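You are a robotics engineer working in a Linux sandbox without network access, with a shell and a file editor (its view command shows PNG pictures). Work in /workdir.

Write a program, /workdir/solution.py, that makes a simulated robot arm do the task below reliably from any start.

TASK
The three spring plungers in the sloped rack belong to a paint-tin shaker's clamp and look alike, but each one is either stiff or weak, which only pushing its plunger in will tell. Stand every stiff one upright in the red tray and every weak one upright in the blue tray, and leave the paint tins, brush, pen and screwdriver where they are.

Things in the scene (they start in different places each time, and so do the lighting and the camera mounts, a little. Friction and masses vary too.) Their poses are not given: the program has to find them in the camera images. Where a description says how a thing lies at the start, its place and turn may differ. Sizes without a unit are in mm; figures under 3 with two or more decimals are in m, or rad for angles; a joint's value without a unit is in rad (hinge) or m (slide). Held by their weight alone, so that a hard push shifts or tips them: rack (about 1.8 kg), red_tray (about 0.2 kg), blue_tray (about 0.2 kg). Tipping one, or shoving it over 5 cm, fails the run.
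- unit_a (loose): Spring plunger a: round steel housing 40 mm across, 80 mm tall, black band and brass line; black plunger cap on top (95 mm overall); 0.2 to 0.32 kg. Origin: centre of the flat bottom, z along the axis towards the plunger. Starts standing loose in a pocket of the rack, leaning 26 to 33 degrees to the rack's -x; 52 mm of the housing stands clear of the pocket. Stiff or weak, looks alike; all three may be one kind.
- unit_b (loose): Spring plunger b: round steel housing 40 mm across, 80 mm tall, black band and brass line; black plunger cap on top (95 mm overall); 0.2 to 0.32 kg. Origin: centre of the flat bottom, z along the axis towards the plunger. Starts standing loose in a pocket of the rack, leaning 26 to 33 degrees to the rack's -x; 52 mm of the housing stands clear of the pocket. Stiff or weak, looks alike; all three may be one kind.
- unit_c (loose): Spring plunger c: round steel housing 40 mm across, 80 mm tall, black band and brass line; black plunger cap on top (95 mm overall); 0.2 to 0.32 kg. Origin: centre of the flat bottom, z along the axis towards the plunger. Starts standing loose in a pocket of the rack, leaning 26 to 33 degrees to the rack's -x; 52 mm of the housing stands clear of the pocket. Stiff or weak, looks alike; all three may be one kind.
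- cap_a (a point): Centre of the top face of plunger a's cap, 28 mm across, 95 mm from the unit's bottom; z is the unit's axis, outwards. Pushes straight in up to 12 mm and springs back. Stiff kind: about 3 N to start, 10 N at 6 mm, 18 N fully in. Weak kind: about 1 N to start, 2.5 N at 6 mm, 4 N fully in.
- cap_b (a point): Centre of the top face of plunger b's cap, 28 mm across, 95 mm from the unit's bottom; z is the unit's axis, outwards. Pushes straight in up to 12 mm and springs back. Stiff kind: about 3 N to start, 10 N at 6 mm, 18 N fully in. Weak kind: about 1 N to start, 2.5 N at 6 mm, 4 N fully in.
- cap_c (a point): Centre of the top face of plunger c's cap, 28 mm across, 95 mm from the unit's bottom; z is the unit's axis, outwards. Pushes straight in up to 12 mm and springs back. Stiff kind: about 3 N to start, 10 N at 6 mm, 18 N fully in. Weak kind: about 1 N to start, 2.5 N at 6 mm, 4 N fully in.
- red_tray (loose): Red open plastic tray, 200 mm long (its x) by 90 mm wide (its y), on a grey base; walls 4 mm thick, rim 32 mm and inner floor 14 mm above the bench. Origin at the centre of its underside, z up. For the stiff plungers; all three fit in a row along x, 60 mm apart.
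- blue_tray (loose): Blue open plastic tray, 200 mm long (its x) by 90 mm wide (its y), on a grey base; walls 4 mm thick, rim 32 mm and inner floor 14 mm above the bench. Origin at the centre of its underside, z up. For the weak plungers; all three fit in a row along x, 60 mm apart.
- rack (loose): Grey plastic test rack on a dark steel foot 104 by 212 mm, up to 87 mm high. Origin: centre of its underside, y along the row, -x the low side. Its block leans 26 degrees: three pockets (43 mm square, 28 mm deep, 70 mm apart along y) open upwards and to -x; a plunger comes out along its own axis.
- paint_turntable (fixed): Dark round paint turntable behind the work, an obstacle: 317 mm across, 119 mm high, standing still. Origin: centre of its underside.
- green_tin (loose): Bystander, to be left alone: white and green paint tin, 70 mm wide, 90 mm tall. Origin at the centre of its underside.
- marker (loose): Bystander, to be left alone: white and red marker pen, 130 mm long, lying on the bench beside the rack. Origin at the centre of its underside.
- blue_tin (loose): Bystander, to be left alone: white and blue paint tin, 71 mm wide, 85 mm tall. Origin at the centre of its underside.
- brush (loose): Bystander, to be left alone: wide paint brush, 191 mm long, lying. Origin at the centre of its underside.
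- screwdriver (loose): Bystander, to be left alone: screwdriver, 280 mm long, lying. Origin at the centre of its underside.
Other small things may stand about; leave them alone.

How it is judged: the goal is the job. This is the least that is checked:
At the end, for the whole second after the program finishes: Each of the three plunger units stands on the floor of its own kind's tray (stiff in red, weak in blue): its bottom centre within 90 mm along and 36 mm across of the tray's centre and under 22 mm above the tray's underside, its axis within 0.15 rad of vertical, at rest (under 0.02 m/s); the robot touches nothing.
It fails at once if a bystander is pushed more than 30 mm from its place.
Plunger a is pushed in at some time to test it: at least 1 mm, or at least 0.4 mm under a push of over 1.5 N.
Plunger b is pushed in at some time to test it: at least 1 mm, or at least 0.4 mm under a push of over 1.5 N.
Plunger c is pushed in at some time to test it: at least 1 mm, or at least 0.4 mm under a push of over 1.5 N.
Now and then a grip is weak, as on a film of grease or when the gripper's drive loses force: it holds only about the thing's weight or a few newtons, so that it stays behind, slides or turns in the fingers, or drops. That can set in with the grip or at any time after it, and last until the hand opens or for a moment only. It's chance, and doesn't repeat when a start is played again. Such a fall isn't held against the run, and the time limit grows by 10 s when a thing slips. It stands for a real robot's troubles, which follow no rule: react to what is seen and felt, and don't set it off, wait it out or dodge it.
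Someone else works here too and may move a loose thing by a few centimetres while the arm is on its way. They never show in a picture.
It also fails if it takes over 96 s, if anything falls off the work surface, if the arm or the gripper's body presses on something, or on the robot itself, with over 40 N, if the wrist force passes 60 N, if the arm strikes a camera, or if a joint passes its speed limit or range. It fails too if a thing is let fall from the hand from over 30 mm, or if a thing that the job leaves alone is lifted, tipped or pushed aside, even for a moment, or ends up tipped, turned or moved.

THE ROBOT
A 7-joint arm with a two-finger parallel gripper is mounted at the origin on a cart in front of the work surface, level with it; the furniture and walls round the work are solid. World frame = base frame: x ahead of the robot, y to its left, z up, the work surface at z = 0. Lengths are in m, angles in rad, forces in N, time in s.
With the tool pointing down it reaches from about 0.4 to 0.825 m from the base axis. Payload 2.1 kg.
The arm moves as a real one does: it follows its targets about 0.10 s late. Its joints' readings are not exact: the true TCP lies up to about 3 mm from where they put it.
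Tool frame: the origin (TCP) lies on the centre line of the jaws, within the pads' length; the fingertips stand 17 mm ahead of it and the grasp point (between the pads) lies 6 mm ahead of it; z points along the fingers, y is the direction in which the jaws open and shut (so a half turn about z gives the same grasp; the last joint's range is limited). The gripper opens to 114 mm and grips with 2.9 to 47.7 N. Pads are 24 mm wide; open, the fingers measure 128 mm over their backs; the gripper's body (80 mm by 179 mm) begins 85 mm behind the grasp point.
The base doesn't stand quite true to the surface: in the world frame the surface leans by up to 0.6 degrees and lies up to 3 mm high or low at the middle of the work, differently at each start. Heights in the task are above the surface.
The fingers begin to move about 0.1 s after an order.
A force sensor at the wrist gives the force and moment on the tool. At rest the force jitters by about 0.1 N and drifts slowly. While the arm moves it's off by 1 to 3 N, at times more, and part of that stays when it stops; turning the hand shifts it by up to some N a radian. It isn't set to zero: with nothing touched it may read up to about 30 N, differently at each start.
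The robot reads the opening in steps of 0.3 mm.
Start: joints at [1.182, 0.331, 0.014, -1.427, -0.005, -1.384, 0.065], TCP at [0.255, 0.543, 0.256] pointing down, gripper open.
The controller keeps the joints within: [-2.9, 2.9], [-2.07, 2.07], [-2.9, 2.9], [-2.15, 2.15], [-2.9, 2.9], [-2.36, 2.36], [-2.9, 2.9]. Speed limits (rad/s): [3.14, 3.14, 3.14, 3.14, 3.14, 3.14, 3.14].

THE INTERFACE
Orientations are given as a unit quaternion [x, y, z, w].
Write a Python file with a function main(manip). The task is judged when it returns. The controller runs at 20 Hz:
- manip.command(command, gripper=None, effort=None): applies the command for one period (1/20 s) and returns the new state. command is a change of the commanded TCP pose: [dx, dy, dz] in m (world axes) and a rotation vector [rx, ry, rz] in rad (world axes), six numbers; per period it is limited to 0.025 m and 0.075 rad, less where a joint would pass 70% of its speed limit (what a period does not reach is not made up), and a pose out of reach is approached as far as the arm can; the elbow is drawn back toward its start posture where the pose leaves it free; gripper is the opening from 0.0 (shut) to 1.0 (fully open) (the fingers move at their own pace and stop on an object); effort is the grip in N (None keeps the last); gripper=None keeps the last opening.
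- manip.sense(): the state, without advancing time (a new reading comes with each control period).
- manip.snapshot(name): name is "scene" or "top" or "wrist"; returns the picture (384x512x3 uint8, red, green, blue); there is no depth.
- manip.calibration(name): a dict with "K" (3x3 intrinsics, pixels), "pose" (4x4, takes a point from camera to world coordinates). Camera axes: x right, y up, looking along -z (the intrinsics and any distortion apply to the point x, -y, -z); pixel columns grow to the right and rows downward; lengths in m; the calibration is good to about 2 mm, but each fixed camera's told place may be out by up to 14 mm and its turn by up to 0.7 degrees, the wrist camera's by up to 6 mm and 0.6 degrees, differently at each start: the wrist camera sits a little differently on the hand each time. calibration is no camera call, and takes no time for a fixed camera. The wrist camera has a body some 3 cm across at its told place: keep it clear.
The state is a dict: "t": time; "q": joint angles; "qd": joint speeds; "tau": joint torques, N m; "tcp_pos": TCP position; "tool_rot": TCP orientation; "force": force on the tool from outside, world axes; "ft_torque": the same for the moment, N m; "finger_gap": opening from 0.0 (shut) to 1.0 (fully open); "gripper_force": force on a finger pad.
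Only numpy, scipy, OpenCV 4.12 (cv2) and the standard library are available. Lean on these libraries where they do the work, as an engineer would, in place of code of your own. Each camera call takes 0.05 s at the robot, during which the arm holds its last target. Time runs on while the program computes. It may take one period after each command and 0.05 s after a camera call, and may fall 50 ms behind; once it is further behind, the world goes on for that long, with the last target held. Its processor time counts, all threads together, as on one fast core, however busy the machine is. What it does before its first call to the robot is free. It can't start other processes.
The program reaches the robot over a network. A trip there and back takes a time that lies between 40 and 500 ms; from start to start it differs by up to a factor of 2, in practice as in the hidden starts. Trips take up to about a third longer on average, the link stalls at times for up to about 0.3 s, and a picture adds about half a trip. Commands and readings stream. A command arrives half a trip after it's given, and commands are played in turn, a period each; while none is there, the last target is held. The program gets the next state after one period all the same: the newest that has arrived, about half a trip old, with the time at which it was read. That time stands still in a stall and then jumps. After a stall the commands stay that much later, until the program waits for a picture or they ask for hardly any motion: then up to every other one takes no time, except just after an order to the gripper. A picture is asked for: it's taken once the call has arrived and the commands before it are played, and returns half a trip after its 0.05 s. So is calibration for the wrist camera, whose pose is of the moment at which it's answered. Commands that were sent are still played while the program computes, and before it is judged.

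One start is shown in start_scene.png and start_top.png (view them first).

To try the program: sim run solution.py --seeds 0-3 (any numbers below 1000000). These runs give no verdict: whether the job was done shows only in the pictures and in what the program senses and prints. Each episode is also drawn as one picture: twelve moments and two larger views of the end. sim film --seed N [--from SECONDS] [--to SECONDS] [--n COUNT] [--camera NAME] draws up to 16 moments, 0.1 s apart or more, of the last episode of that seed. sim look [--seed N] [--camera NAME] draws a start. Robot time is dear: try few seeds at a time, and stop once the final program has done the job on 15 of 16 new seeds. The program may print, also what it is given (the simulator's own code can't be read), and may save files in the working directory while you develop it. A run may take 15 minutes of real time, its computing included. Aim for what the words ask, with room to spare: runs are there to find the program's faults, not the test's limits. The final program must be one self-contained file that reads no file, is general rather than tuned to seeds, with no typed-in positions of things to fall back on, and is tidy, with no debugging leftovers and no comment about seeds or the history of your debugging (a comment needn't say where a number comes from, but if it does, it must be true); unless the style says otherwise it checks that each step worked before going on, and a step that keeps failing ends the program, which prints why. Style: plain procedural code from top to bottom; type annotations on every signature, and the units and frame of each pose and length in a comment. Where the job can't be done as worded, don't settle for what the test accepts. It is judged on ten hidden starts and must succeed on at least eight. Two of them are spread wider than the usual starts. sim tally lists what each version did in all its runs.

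View /workdir/start_scene.png

View /workdir/start_top.png

```bash
cd /workdir; ls -la; sim --help; sim run --help; sim look --help; sim film --help; nproc; python3 -V
```

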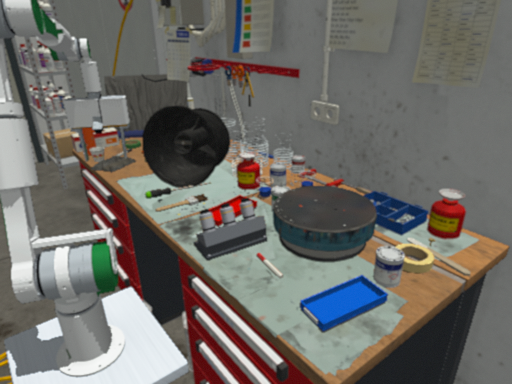

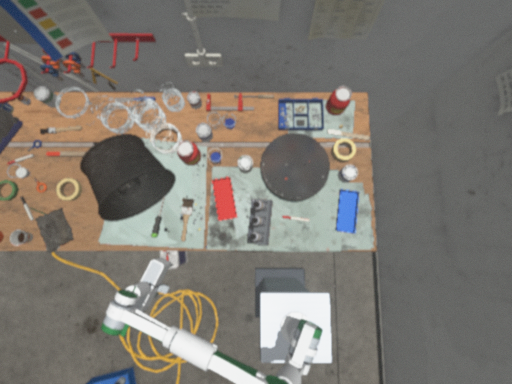

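```text
total 604
drwxr-xr-x  3 agent agent   4096 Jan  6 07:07 .
drwxr-xr-x 23 root  root    4096 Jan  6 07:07 ..
drwxr-xr-x  2 agent agent   4096 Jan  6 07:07 pics
-rw-r--r--  1 agent agent 293570 Jan  1  1970 start_scene.png
-rw-r--r--  1 agent agent 307980 Jan  1  1970 start_top.png
usage: sim [-h] {run,look,film,tally} ...

positional arguments:
  {run,look,film,tally}

options:
  -h, --help            show this help message and exit
usage: sim run [-h] [--seeds SEEDS] [--film] program

positional arguments:
  program

options:
  -h, --help     show this help message and exit
  --seeds SEEDS
  --film
usage: sim look [-h] [--seed SEED] [--camera CAMERA]

options:
  -h, --help       show this help message and exit
  --seed SEED
  --camera CAMERA
usage: sim film [-h] [--seed SEED] [--from START] [--to STOP] [--n N]
                [--camera CAMERA]

options:
  -h, --help       show this help message and exit
  --seed SEED
  --from START
  --to STOP
  --n N
  --camera CAMERA
4
Python 3.13.15
```

```bash
cd /workdir; cat > p0.py <<'E'
import numpy as np, cv2, pickle,time
def main(m):
    np.set_printoptions(precision=4,suppress=True)
    s=m.sense(); print(s)
    d={}
    for n in ['scene','top','wrist']:
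        c=m.calibration(n); print(n,c)
        d[n]=(m.snapshot(n),c); print(m.sense()['t'])
    d['s']=s
    pickle.dump(d,open('d0_%d.pkl'%int(time.time()*1000%1e8),'wb'))
E
sim run p0.py --seeds 0; ls . pics; for i in 1 2 3 4 5 6; do sim look --seed $i --camera top; done; sim look --seed 0 --camera wrist
```

```text
seed 0: ran (1.8 s)
  peaks (forces smoothed over 0.04 s; joint_speed as a share of its limit): {'wrist_N': 0.02, 'joint_speed': 0.0}
  printed:
    {'t': 0.0, 'q': array([ 1.1819,  0.3348,  0.0173, -1.4273, -0.0001, -1.3803,  0.0659]), 'qd': array([-0.0014, -0.0005, -0.001 ,  0.0006,  0.0016,  0.0016,  0.0001]), 'tau': array([ -0.087 , -19.3667,  -0.9412,  12.483 ,  -0.4192,  -0.0244,
             0.0676]), 'tcp_pos': array([0.2531, 0.5455, 0.2527]), 'tool_rot': array([ 0.844 ,  0.5364, -0.002 , -0.002 ]), 'force': array([  4.18  ,   7.8947, -13.2148]), 'ft_torque': array([ 0.1831, -0.2423, -0.0881]), 'gripper_force': 0.0, 'finger_gap': 1.0000176149374669}
    scene {'K': array([[376.2633,   0.    , 253.9225],
           [  0.    , 376.2633, 197.2409],
           [  0.    ,   0.    ,   1.    ]]), 'pose': array([[ 0.7907,  0.2771, -0.5459, -0.091 ],
           [-0.611 ,  0.3001, -0.7325, -0.7358],
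           [-0.0391,  0.9128,  0.4066,  0.6211],
           [ 0.    ,  0.    ,  0.    ,  1.    ]])}
    0.1083
    top {'K': array([[292.6632,   0.    , 251.5062],
           [  0.    , 292.6632, 189.1533],
           [  0.    ,   0.    ,   1.    ]]), 'pose': array([[-0.003 ,  0.9932, -0.1164,  0.467 ],
           [-1.    , -0.0035, -0.0039,  0.2103],
           [-0.0043,  0.1164,  0.9932,  1.414 ],
           [ 0.    ,  0.    ,  0.    ,  1.    ]])}
    0.2417
    wrist {'K': array([[396.4973,   0.    , 255.2673],
           [  0.    , 396.4973, 196.2604],
           [  0.    ,   0.    ,   1.    ]]), 'pose': array([[ 0.905 ,  0.4064,  0.1255,  0.2866],
           [-0.4253,  0.8687,  0.2539,  0.6246],
           [-0.0058, -0.2832,  0.9591,  0.4163],
           [ 0.    ,  0.    ,  0.    ,  1.    ]])}
    0.4667
1 run
.:
d0_19299005.pkl
p0.py
pics
start_scene.png
start_top.png

pics:
picture: /workdir/pics/look_1.png
picture: /workdir/pics/look_2.png
picture: /workdir/pics/look_3.png
picture: /workdir/pics/look_4.png
picture: /workdir/pics/look_5.png
picture: /workdir/pics/look_6.png
picture: /workdir/pics/look_7.png
```

```bash
cd /workdir; python3 -c "
import cv2,numpy as np
ims=[cv2.imread('pics/look_%d.png'%i) for i in range(1,7)]
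print(ims[0].shape)
ims=[cv2.resize(i[90:290,140:420],None,fx=2.4,fy=2.4,interpolation=cv2.INTER_CUBIC) for i in ims]
cv2.imwrite('m.png',np.vstack([np.hstack(ims[i:i+2]) for i in (0,2,4)]))"
```

View /workdir/m.png

View /workdir/pics/look_7.png

```text
(384, 512, 3)
```

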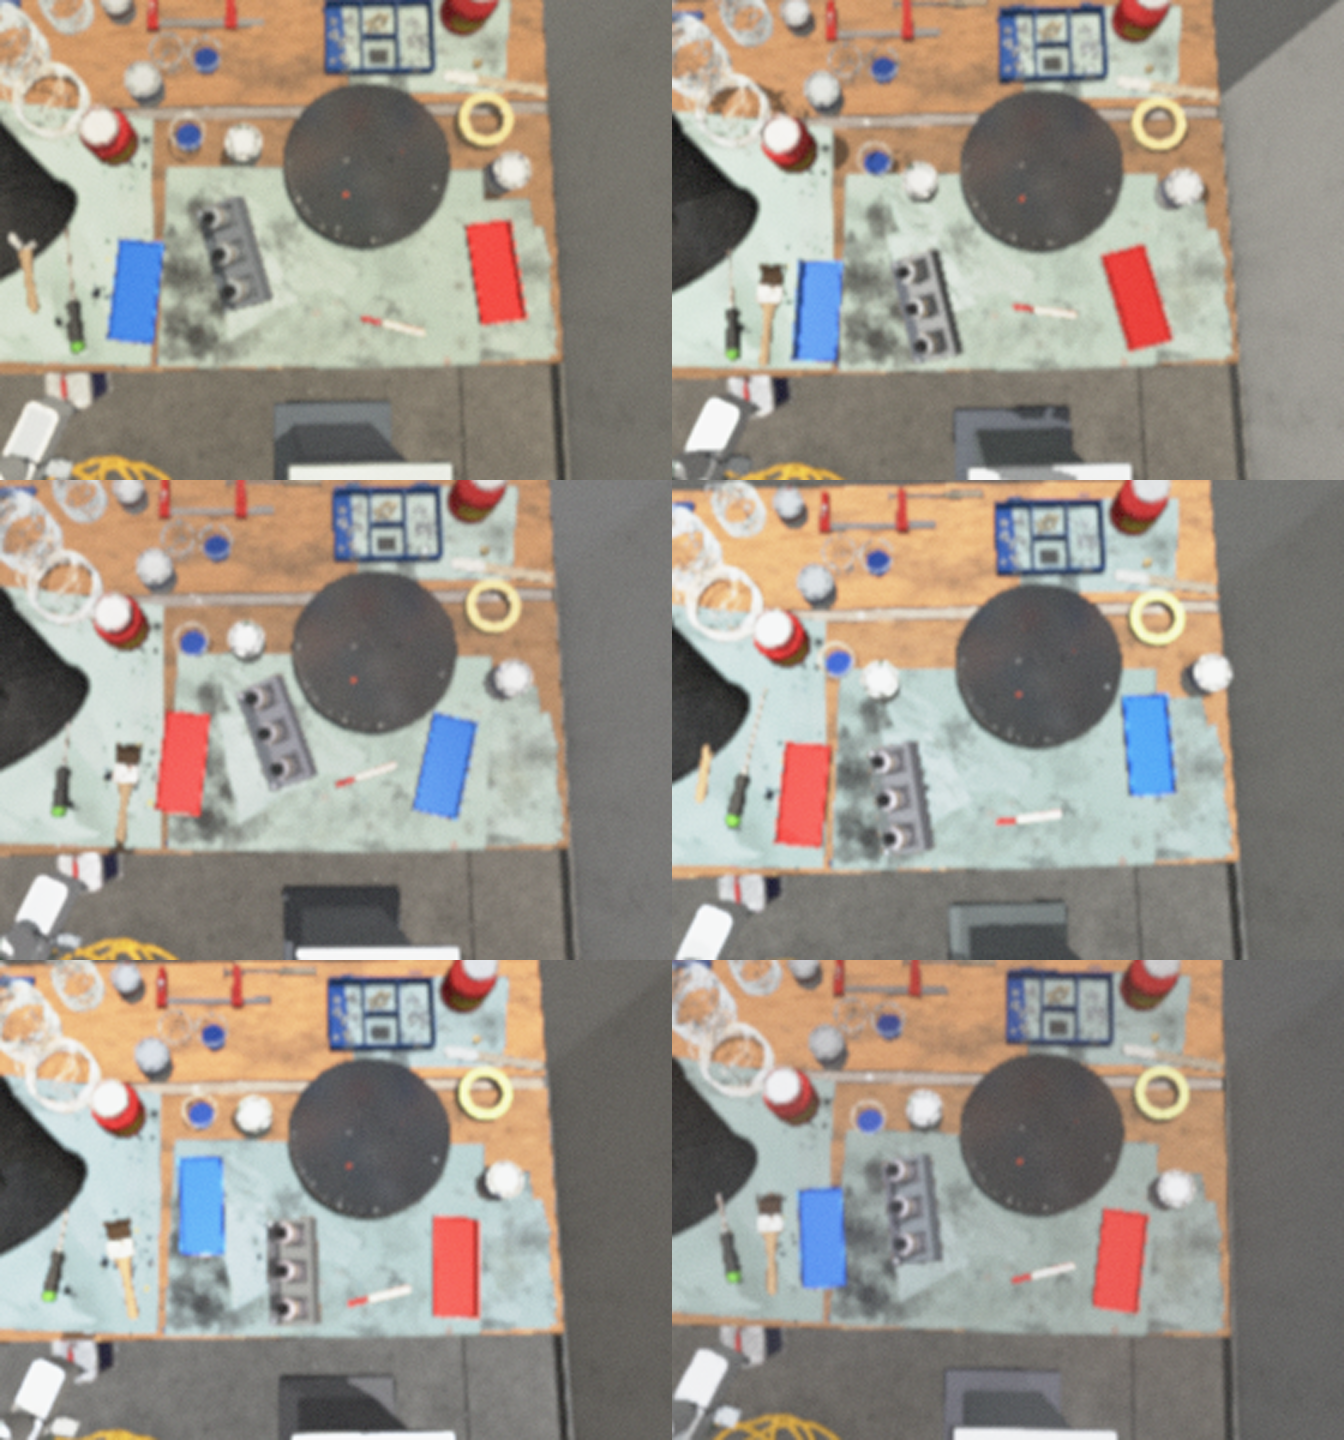

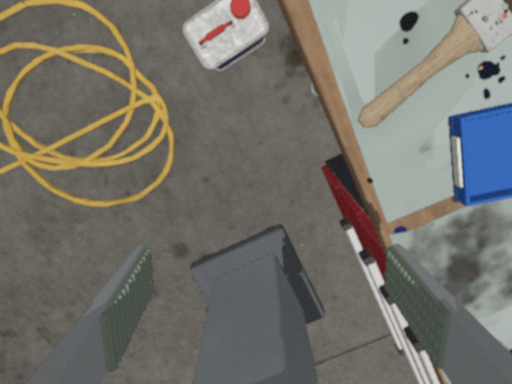

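```bash
cd /workdir; mv d0_*.pkl d0.pkl; cat > rect.py <<'E'
import numpy as np,cv2,pickle
def proj(c,P):
    T=c['pose'];p=(P-T[:3,3])@T[:3,:3]*[1,-1,-1];u=p@c['K'].T;return u[...,:2]/u[...,2:]
def rect(im,c,z,x0=.3,x1=1.,y0=-.5,y1=.7,r=.001):
    X,Y=np.meshgrid(np.arange(x1,x0,-r),np.arange(y1,y0,-r),indexing='ij')
    u=proj(c,np.stack([X,Y,X*0+z],-1)).astype('f4')
    return cv2.remap(im,u[...,0],u[...,1],cv2.INTER_CUBIC)
if __name__=='__main__':
    d=pickle.load(open('d0.pkl','rb'))
    cv2.imwrite('m.png',rect(*d['top'],.09)[...,::-1])
E
python3 rect.py
```

View /workdir/m.png

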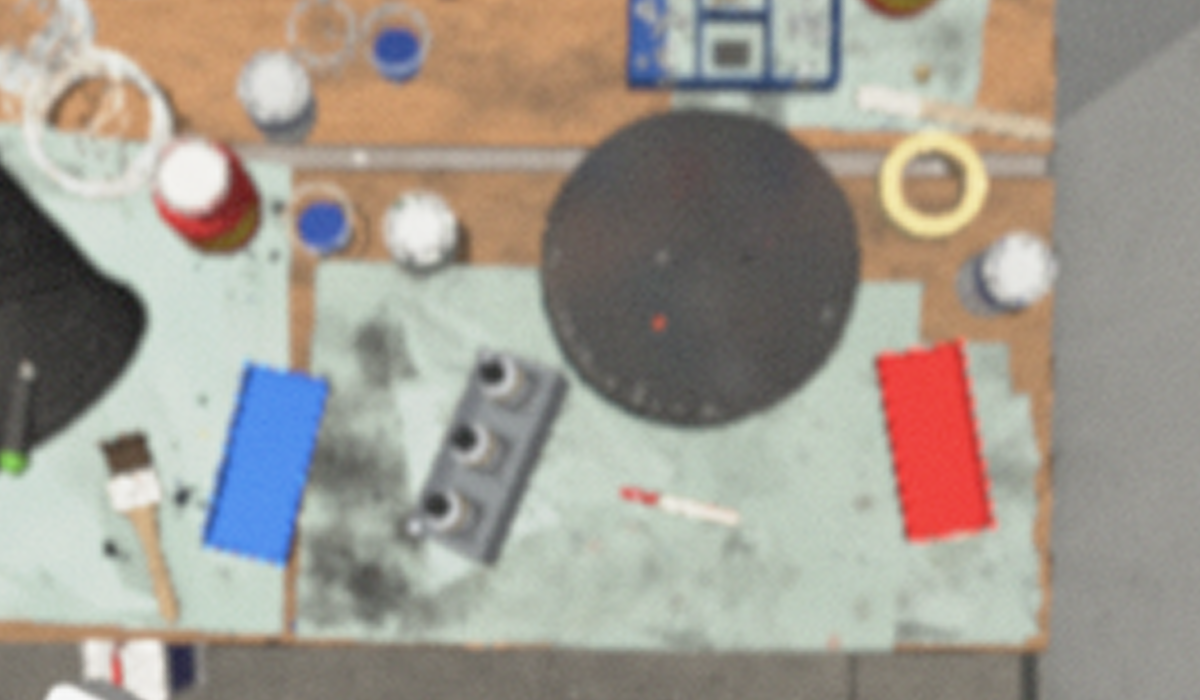

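```bash
cd /workdir; cat > p1.py <<'E'
import numpy as np, cv2, pickle,time
from scipy.spatial.transform import Rotation as R
def main(m):
    np.set_printoptions(precision=4,suppress=True)
    D=[];L=[]
    def cmd(c,g=None):
        s=m.command(c,g);L.append(s);return s
    def go(p,Rm,g=None):
        s=m.sense();d=p-s['tcp_pos'];r=(R.from_matrix(Rm)*R.from_quat(s['tool_rot']).inv()).as_rotvec()
        n=int(max(np.linalg.norm(d)/.012,np.linalg.norm(r)/.035,8))
        u=np.linspace(0,1,n+1);u=np.diff(u*u*(3-2*u))
        for k in u: cmd(np.r_[d*k,r*k],g)
        for k in range(10): s=cmd(np.zeros(6),g)
        print('err',s['tcp_pos']-p,(R.from_matrix(Rm)*R.from_quat(s['tool_rot']).inv()).as_rotvec(),s['q'],s['force'],s['t'])
    def shot():
        im=m.snapshot('wrist');c=m.calibration('wrist');D.append((im,c,m.sense()))
    def frame(z,x):
        z=np.array(z,float);x=np.array(x,float);x-=z*(x@z);x/=np.linalg.norm(x);return np.c_[x,np.cross(z,x),z]
    a=np.radians(-23);row=np.array([np.cos(a),np.sin(a),0]);lean=np.array([-np.sin(a),np.cos(a),0])
    ax=lean*np.sin(.53)+np.array([0,0,np.cos(.53)])
    cap=np.array([.56,.235,.125])
    shot()
    go(cap+[0,0,.13]-row*.03,frame([0,0,-1],row));shot()
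    go(cap+ax*.10-row*.02,frame(-ax,row));shot()
    go(cap+ax*.04,frame(-ax,row));shot()
    go(cap+ax*.04,frame(-ax,row),.5);shot()
    go(cap+ax*.04,frame(-ax,row),0);
    for k in range(10): cmd(np.zeros(6))
    shot()
    go(np.array([.5,.43,.22]),frame([0,0,-1],[1,0,0]),1);shot()
    pickle.dump((D,L),open('d1.pkl','wb'))
    cv2.imwrite('m.png',np.vstack([np.hstack([d[0] for d in D[i:i+2]]) for i in (1,3,5)])[...,::-1])
    for im,c,s in D:
        Rm=R.from_quat(s['tool_rot']).as_matrix();print(Rm.T@(c['pose'][:3,3]-s['tcp_pos']),R.from_matrix(Rm.T@c['pose'][:3,:3]).as_rotvec(),s['finger_gap'])
E
sim run p1.py --seeds 0; python3 -c "
import cv2;cv2.imwrite('m.png',cv2.resize(cv2.imread('m.png'),None,fx=1.5,fy=1.5,interpolation=cv2.INTER_CUBIC))"
```

View /workdir/m.png

```text
seed 0: ran (11.32 s, 0.05 s of it while the program computed)
  peaks (forces smoothed over 0.04 s; joint_speed as a share of its limit): {'wrist_N': 1.51, 'joint_speed': 0.3}
  printed:
    err [0.0025 0.0003 0.0025] [ 0.0055 -0.0012 -0.002 ] [ 0.679   0.3589 -0.2466 -1.409   0.0828 -1.3878  0.8316] [ 10.7052  -1.0427 -13.4576] 2.8167
    err [-0.0004 -0.0005 -0.0003] [-0.      0.0005  0.0004] [ 0.7171  0.7551 -0.1166 -1.0085 -0.1972 -1.8342  1.008 ] [ 10.6633  -2.0988 -14.208 ] 4.2667
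    err [-0.0002  0.0001  0.0006] [-0.0001  0.0006 -0.0006] [ 0.673   0.7477 -0.1034 -1.1362 -0.2167 -1.7065  1.0016] [ 10.4943  -2.0492 -14.1075] 5.3667
    err [ 0.0003 -0.0012 -0.    ] [ 0.0002 -0.0005  0.0023] [ 0.6576  0.7438 -0.0794 -1.1403 -0.2293 -1.7087  1.011 ] [ 10.4956  -1.8364 -14.4793] 6.4833
    err [-0. -0. -0.] [ 0. -0.  0.] [ 0.6506  0.7404 -0.0626 -1.1432 -0.2385 -1.7097  1.0175] [ 10.6401  -1.9057 -14.4288] 7.6083
    err [-0.0004 -0.      0.0008] [-0.0005  0.0005 -0.0015] [ 0.7086  0.4588  0.0866 -1.3212 -0.0391 -1.3626  0.7928] [ 10.399    1.5023 -13.6242] 9.725
    [ 0.0856 -0.0042 -0.1636] [2.0673 2.0689 0.2982] 1.0000176149374669
    [ 0.0856 -0.0042 -0.1636] [2.0674 2.0688 0.2982] 1.0000176149374669
    [ 0.0856 -0.0042 -0.1636] [2.0673 2.0689 0.2982] 1.0000176149374669
    [ 0.0856 -0.0042 -0.1636] [2.0673 2.0689 0.2982] 1.0000176149374669
    [ 0.0856 -0.0042 -0.1636] [2.0673 2.0689 0.2982] 0.501268275497622
    [ 0.0856 -0.0042 -0.1636] [2.0673 2.0689 0.2982] 0.00503787211555399
    [ 0.0856 -0.0042 -0.1636] [2.0673 2.0689 0.2982] 1.0000176149374669
seed 0 drawn, picture: /workdir/pics/film_2_0.png
1 run
```

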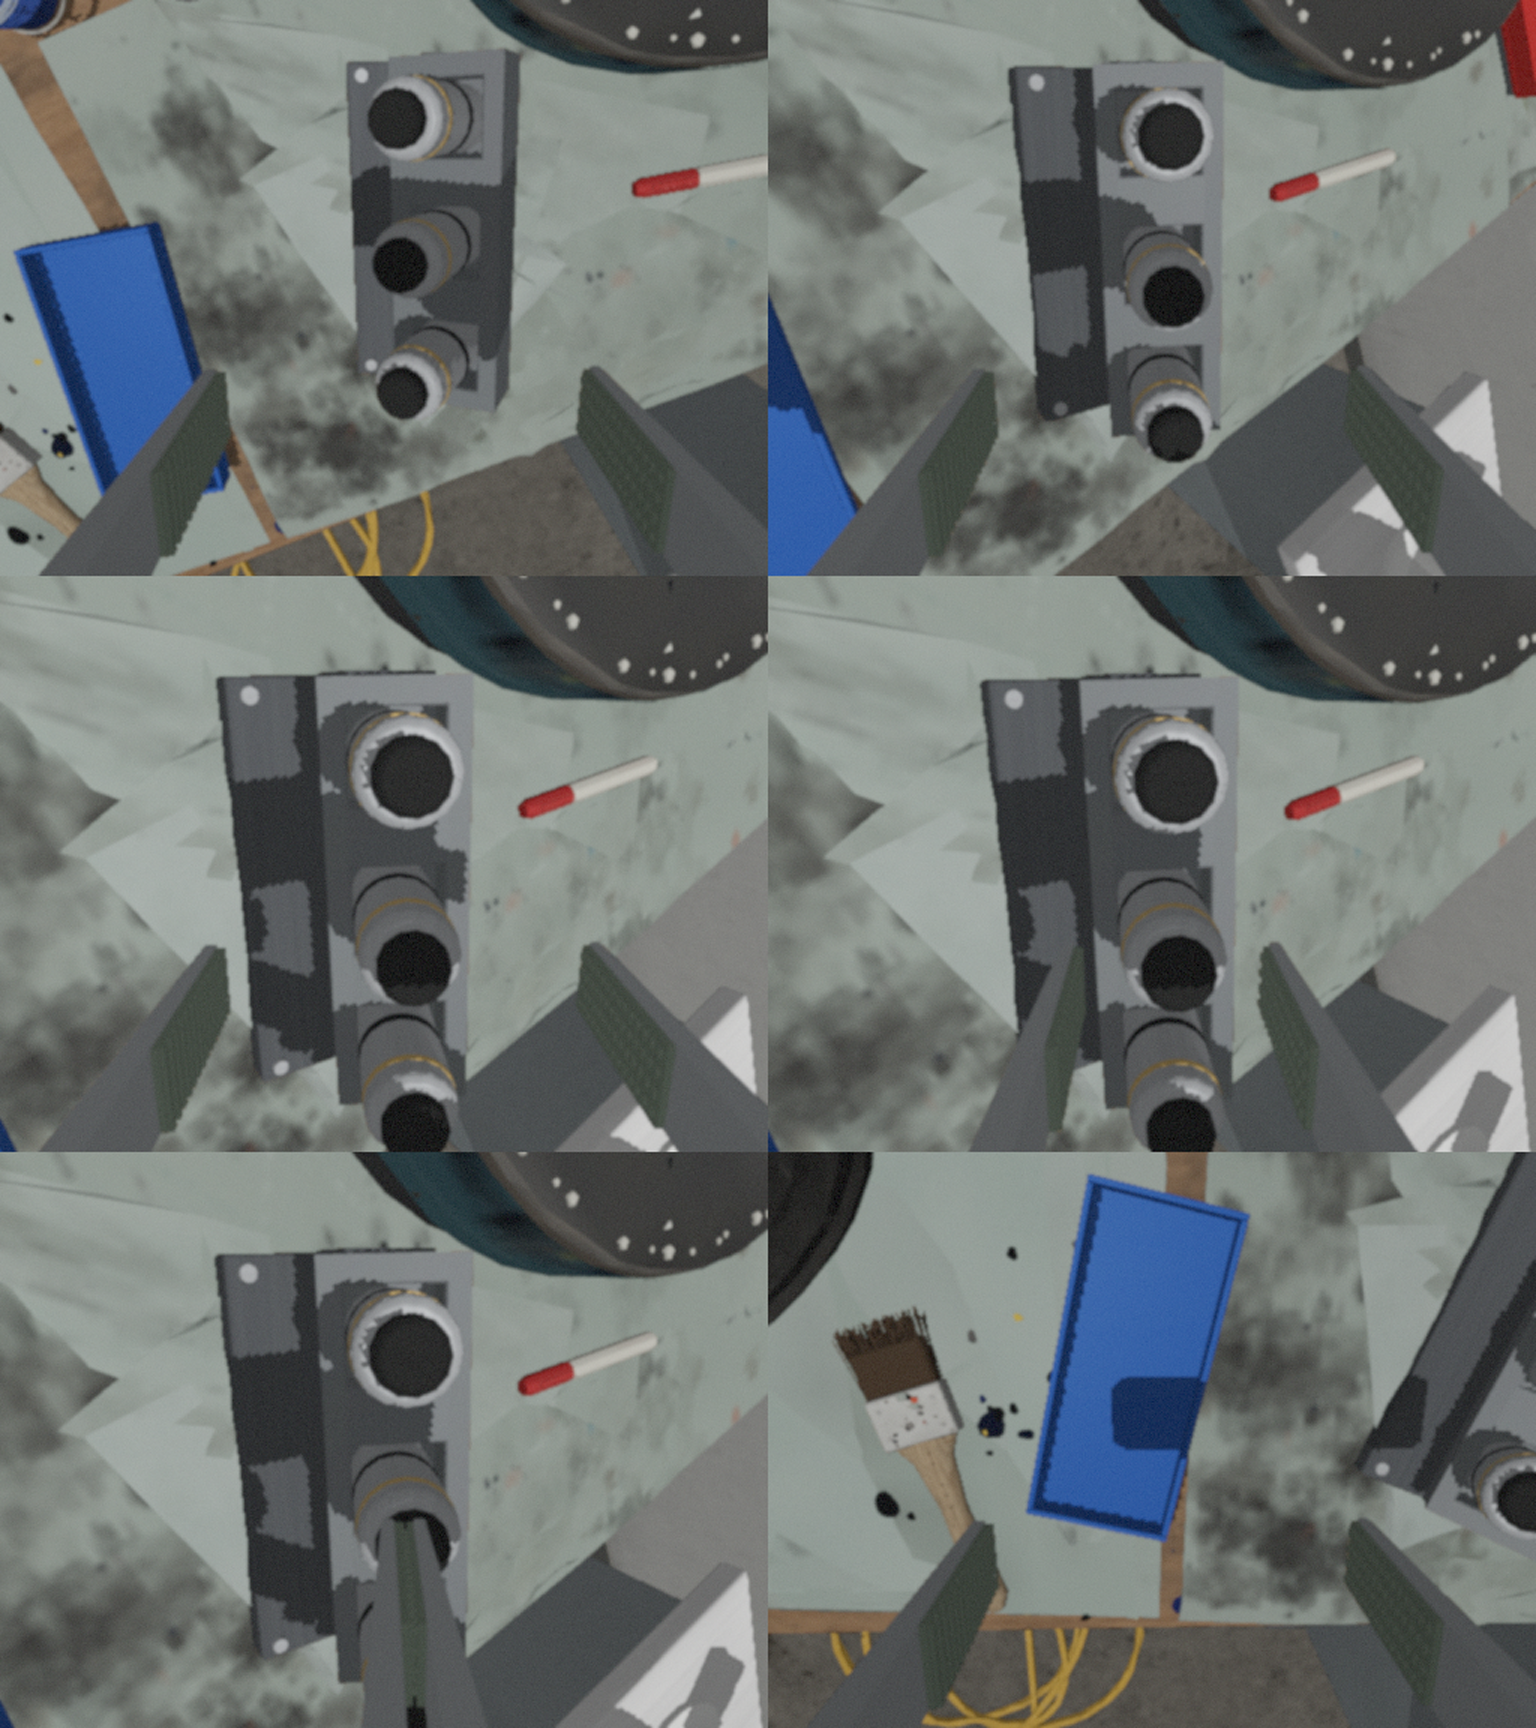

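```bash
cd /workdir; cat > a1.py <<'E'
import numpy as np,cv2,pickle
from rect import *
from scipy.spatial.transform import Rotation as R
D,L=pickle.load(open('d1.pkl','rb'))
def z(im,x,y,w,h,f): return cv2.resize((255*(im[y:y+h,x:x+w]/255.)**.6).astype('u1'),None,fx=f,fy=f,interpolation=cv2.INTER_CUBIC)
a=np.hstack([z(D[1][0],215,30,140,260,4),z(D[3][0],200,70,140,260,4)])
b=np.hstack([z(D[0][0],70,235,112,149,5),z(D[0][0],360,235,112,149,5)])
cv2.imwrite('m.png',np.vstack([a,b])[...,::-1])
print(D[3][0][130:136,272:278].mean((0,1)),D[3][0][265:270,272:278].mean((0,1)),D[3][0][230:235,262:268].mean((0,1)),D[3][0][200:205,182:188].mean((0,1)),D[3][0][200:205,222:228].mean((0,1)), D[3][0][130:140,272:282].std((0,1)))
print(D[0][0][300:305,120:125].mean((0,1)),D[0][0][300:305,415:420].mean((0,1)),D[0][0][350:355,70:75].mean((0,1)))
for s in L[::2][:70]: print(round(s['t'],2),s['force'].round(2),s['tcp_pos'].round(4))
print([(round(s['t'],2),round(s['finger_gap'],2)) for s in L if 5.3<s['t']<10])
E
python3 a1.py
```

View /workdir/m.png

View /workdir/pics/film_2_0.png

```text
[44.38888889 44.41666667 44.55555556] [23.3        23.73333333 23.73333333] [102.73333333 104.83333333 106.26666667] [48.56666667 50.6        51.63333333] [68.4        70.96666667 72.9       ] [4.28414519 4.49003341 3.82099463]
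[72.72 81.2  72.24] [71.84 79.64 70.96] [94.8  97.72 98.92]
0.23 [  4.3    7.91 -13.33] [0.2531 0.5455 0.2528]
0.27 [  4.15   7.74 -13.27] [0.2531 0.5455 0.2528]
0.42 [  3.67   7.91 -13.4 ] [0.2535 0.5451 0.253 ]
0.53 [  3.83   8.53 -14.8 ] [0.2582 0.5412 0.2549]
0.62 [  3.17   8.72 -14.  ] [0.2666 0.5321 0.2555]
0.72 [  3.48   6.99 -13.43] [0.2762 0.5215 0.2558]
0.82 [  2.97   7.65 -12.37] [0.2888 0.5082 0.2561]
0.91 [  5.5    6.59 -14.84] [0.3018 0.4943 0.2563]
1.02 [  9.31   8.47 -13.25] [0.3203 0.4746 0.2565]
1.12 [  7.16   7.8  -13.32] [0.3377 0.456  0.2567]
1.22 [  9.74   6.89 -14.86] [0.3546 0.438  0.2569]
1.32 [  6.91   5.8  -13.9 ] [0.3753 0.4159 0.2571]
1.42 [  8.31   4.91 -15.2 ] [0.393  0.3968 0.2577]
1.52 [  8.59   5.16 -12.64] [0.4132 0.3731 0.258 ]
1.62 [ 10.44   4.79 -11.48] [0.4316 0.352  0.2576]
1.72 [ 11.3    4.72 -13.57] [0.4486 0.3339 0.2578]
1.82 [ 10.68   1.97 -13.01] [0.4676 0.3135 0.258 ]
1.93 [ 12.74   1.47 -13.23] [0.4841 0.2955 0.2581]
2.02 [ 12.12   0.35 -14.12] [0.4989 0.2791 0.2583]
2.12 [ 10.    -0.86 -11.98] [0.5102 0.267  0.2583]
2.23 [ 10.02  -1.56 -12.78] [0.5213 0.2552 0.2584]
2.33 [ 11.14  -0.3  -12.75] [0.529  0.2473 0.2584]
2.42 [ 10.86  -1.43 -13.83] [0.5336 0.243  0.2583]
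2.51 [ 10.4   -1.85 -13.68] [0.5347 0.2427 0.258 ]
2.62 [ 11.06  -1.78 -13.31] [0.5349 0.2442 0.2572]
2.72 [ 10.88  -0.8  -14.13] [0.535  0.2455 0.2567]
2.82 [ 10.71  -1.04 -13.46] [0.5349 0.247  0.2575]
3.17 [ 10.65  -1.43 -13.91] [0.5349 0.2445 0.258 ]
3.27 [ 11.08  -1.78 -12.21] [0.5335 0.2424 0.2577]
3.36 [ 10.51  -3.74 -13.6 ] [0.5376 0.242  0.2546]
3.47 [ 11.1   -1.4  -13.66] [0.5433 0.252  0.2462]
3.57 [ 10.77  -3.93 -13.82] [0.5486 0.262  0.2364]
3.66 [  9.62  -2.44 -15.09] [0.5534 0.2713 0.2268]
3.77 [ 10.73  -1.7  -13.9 ] [0.5572 0.2824 0.2165]
3.86 [ 11.12  -1.47 -14.98] [0.5597 0.2869 0.2106]
3.97 [ 10.3   -2.19 -14.72] [0.5605 0.2878 0.21  ]
4.06 [ 10.52  -1.83 -13.74] [0.5609 0.2884 0.2115]
4.16 [ 10.48  -2.44 -14.3 ] [0.5608 0.2887 0.2113]
4.27 [ 10.66  -2.1  -14.21] [0.561  0.2888 0.211 ]
4.56 [ 10.62  -1.83 -14.53] [0.5614 0.2888 0.2106]
4.66 [ 10.89  -2.12 -13.59] [0.5622 0.2877 0.208 ]
4.77 [  8.97  -3.8  -13.32] [0.5638 0.2788 0.1932]
4.87 [ 11.26  -3.   -14.56] [0.5656 0.2668 0.175 ]
4.97 [ 10.98  -2.37 -14.51] [0.5679 0.2559 0.1629]
5.06 [ 10.73  -2.41 -14.81] [0.5686 0.2522 0.1596]
5.16 [  9.92  -2.49 -14.65] [0.5686 0.2521 0.1598]
5.27 [ 10.77  -2.73 -14.04] [0.5682 0.2528 0.1601]
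5.37 [ 10.49  -2.05 -14.11] [0.5677 0.2538 0.1601]
5.68 [ 10.72  -2.04 -13.98] [0.5676 0.2539 0.16  ]
5.78 [ 10.58  -2.42 -14.16] [0.5677 0.2536 0.1599]
5.88 [ 10.66  -2.26 -14.09] [0.5679 0.2532 0.1598]
5.98 [ 10.62  -2.03 -14.08] [0.5682 0.2527 0.1596]
6.08 [ 10.57  -1.71 -14.56] [0.5683 0.2523 0.1595]
6.17 [ 10.49  -1.9  -14.42] [0.5683 0.2522 0.1595]
6.28 [ 10.23  -1.89 -14.64] [0.5683 0.2523 0.1595]
6.38 [ 10.56  -1.86 -14.57] [0.5683 0.2523 0.1595]
6.48 [ 10.5   -1.84 -14.48] [0.5682 0.2524 0.1595]
6.8 [ 10.52  -1.8  -14.3 ] [0.5682 0.2524 0.1595]
6.91 [ 10.27  -1.65 -14.36] [0.5682 0.2525 0.1594]
7.01 [ 10.4   -2.04 -14.25] [0.5682 0.2528 0.1595]
7.1 [ 10.45  -1.64 -14.19] [0.568  0.2532 0.1595]
7.2 [ 10.39  -1.68 -14.35] [0.5679 0.2536 0.1595]
7.31 [ 10.67  -1.87 -14.46] [0.5679 0.2537 0.1595]
7.41 [ 10.39  -1.96 -14.31] [0.5679 0.2536 0.1595]
7.5 [ 10.64  -2.11 -14.38] [0.5679 0.2536 0.1595]
7.61 [ 10.64  -1.91 -14.43] [0.5679 0.2536 0.1595]
7.71 [ 10.55  -1.94 -14.38] [0.5679 0.2536 0.1595]
7.81 [ 10.7   -1.99 -14.55] [0.5679 0.2536 0.1595]
7.91 [ 10.6   -1.96 -14.47] [0.5679 0.2536 0.1595]
8.01 [ 10.62  -1.94 -14.33] [0.5679 0.2536 0.1595]
[(5.32, 1.0), (5.37, 1.0), (5.62, 1.0), (5.68, 1.0), (5.72, 1.0), (5.78, 0.98), (5.83, 0.93), (5.88, 0.89), (5.93, 0.82), (5.98, 0.76), (6.03, 0.72), (6.08, 0.64), (6.12, 0.6), (6.17, 0.54), (6.23, 0.51), (6.28, 0.5), (6.33, 0.5), (6.38, 0.5), (6.43, 0.5), (6.48, 0.5), (6.76, 0.5), (6.8, 0.5), (6.86, 0.5), (6.91, 0.48), (6.96, 0.44), (7.01, 0.38), (7.06, 0.32), (7.1, 0.27), (7.16, 0.2), (7.2, 0.16), (7.25, 0.1), (7.31, 0.03), (7.36, 0.01), (7.41, 0.01), (7.46, 0.01), (7.5, 0.01), (7.56, 0.01), (7.61, 0.01), (7.66, 0.01), (7.71, 0.01), (7.75, 0.01), (7.81, 0.01), (7.85, 0.01), (7.91, 0.01), (7.96, 0.01), (8.01, 0.01), (8.06, 0.01), (8.11, 0.01), (8.38, 0.01), (8.42, 0.01), (8.47, 0.01), (8.53, 0.02), (8.57, 0.07), (8.62, 0.11), (8.68, 0.18), (8.72, 0.24), (8.77, 0.29), (8.82, 0.35), (8.88, 0.42), (8.92, 0.47), (8.97, 0.53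), (9.02, 0.59), (9.07, 0.65), (9.12, 0.71), (9.17, 0.77), (9.22, 0.82), (9.28, 0.89), (9.31, 0.93), (9.38, 0.98), (9.42, 0.99), (9.45, 1.0), (9.52, 1.0), (9.57, 1.0), (9.62, 1.0), (9.68, 1.0), (9.72, 1.0)]
```

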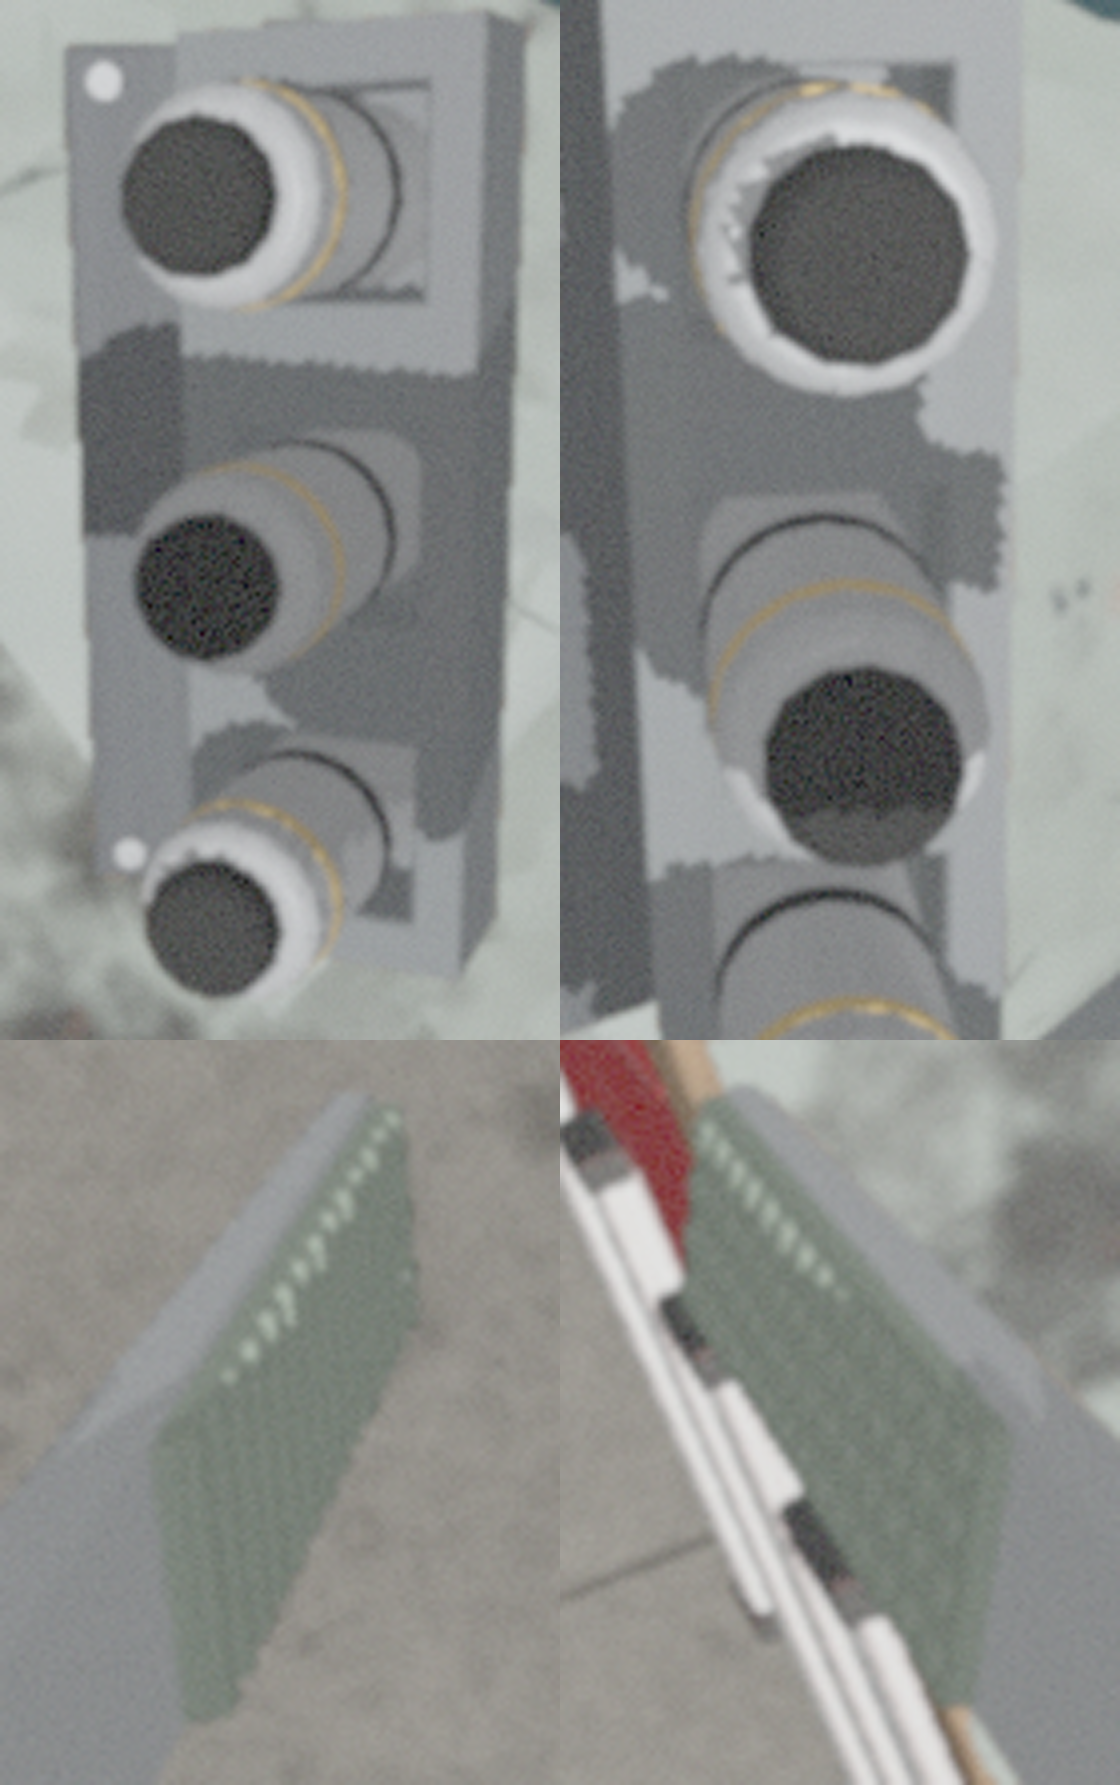

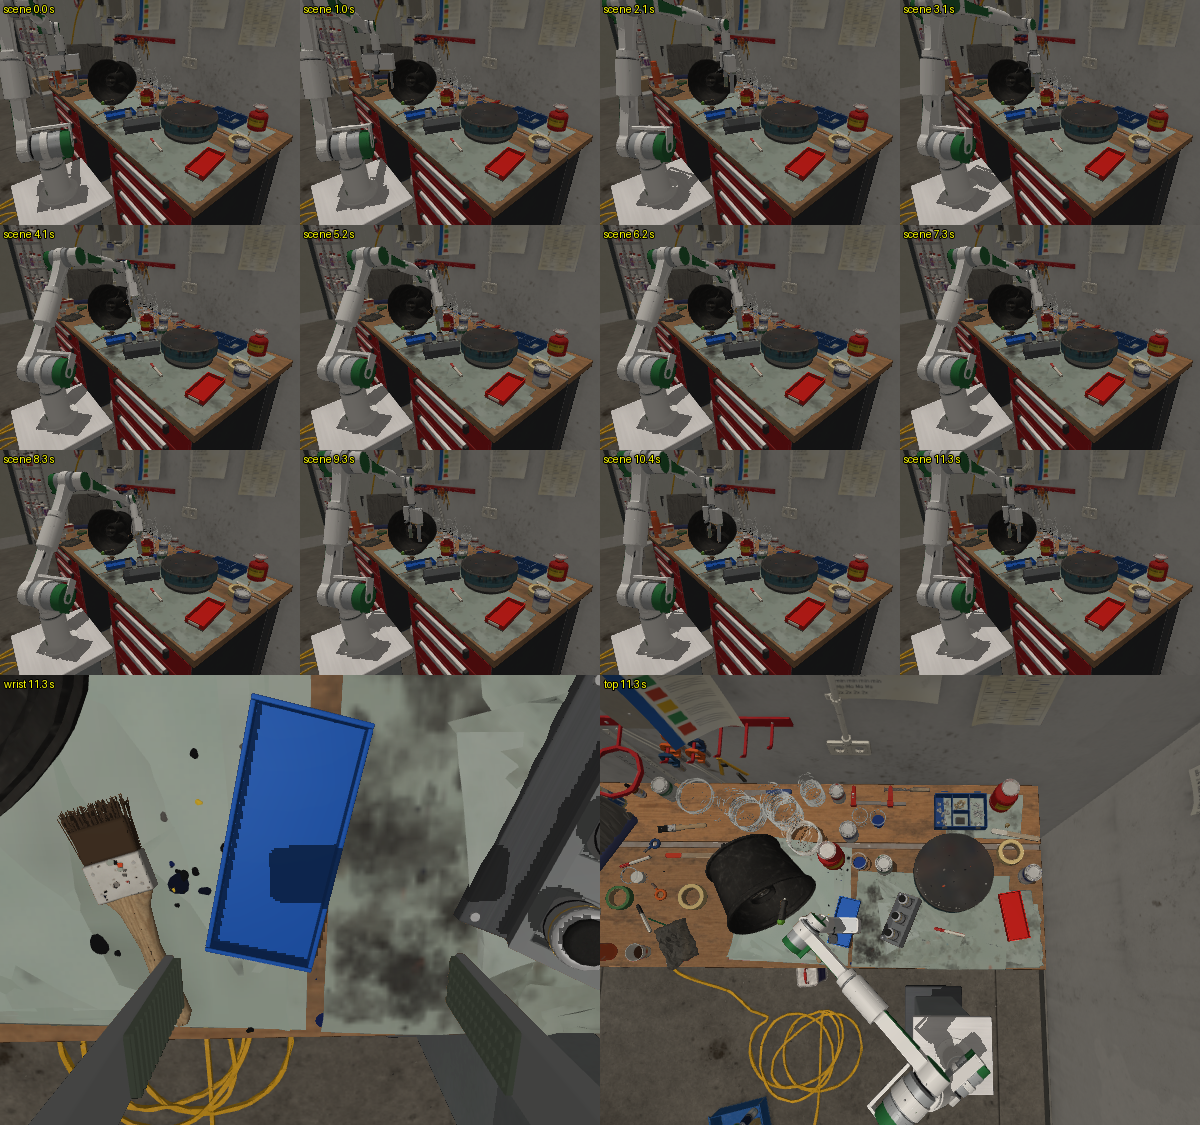

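```bash
cd /workdir; cat > a2.py <<'E'
import numpy as np,cv2,pickle
from rect import *
from scipy.spatial.transform import Rotation as R
from scipy.optimize import least_squares
from scipy.ndimage import map_coordinates as mc
np.set_printoptions(precision=4,suppress=True)
D,L=pickle.load(open('d1.pkl','rb'))
im,c,s=D[0];Rm=R.from_quat(s['tool_rot']).as_matrix()
T=np.eye(4);T[:3,:3]=Rm.T@c['pose'][:3,:3];T[:3,3]=Rm.T@(c['pose'][:3,3]-s['tcp_pos'])
av=np.mean([D[i][0] for i in (0,1,2,3,6)],0)
g=av[...,1]-(av[...,0]+av[...,2])/2
def z(im,x,y,w,h,f): return cv2.resize(np.clip(im[y:y+h,x:x+w],0,255).astype('u1'),None,fx=f,fy=f,interpolation=cv2.INTER_CUBIC)
a=(av-40)*3;gg=np.dstack([cv2.GaussianBlur(g,(0,0),.8)*20+40]*3)
cv2.imwrite('m.png',np.vstack([np.hstack([z(k,80,235,100,149,5),z(k,370,235,100,149,5)]) for k in (a,gg)])[...,::-1])
# caps by blob triangulation
def ray(c,u):
    d=c['pose'][:3,:3]@(np.linalg.solve(c['K'],[u[0],u[1],1])*[1,-1,-1]);return d/np.linalg.norm(d)
px={1:[(265,79),(267,177),(268,261)],2:[(269,90),(270,197),(271,290)],3:[(275,133),(276,262),None]}
for k in range(3):
    A=0;b=0
    for i in px:
        if px[i][k] is None: continue
        d=ray(D[i][1],px[i][k]);M=np.eye(3)-np.outer(d,d);A=A+M;b=b+M@D[i][1]['pose'][:3,3]
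    print(np.linalg.solve(A,b))
print(T)
E
python3 a2.py
```

View /workdir/m.png

```text
[0.6129 0.2084 0.1285]
[0.5464 0.2349 0.1289]
[0.4805 0.2612 0.1279]
[[-0.0008  0.9594  0.2822  0.0856]
 [ 1.      0.0007  0.0005 -0.0042]
 [ 0.0003  0.2822 -0.9594 -0.1636]
 [ 0.      0.      0.      1.    ]]
```

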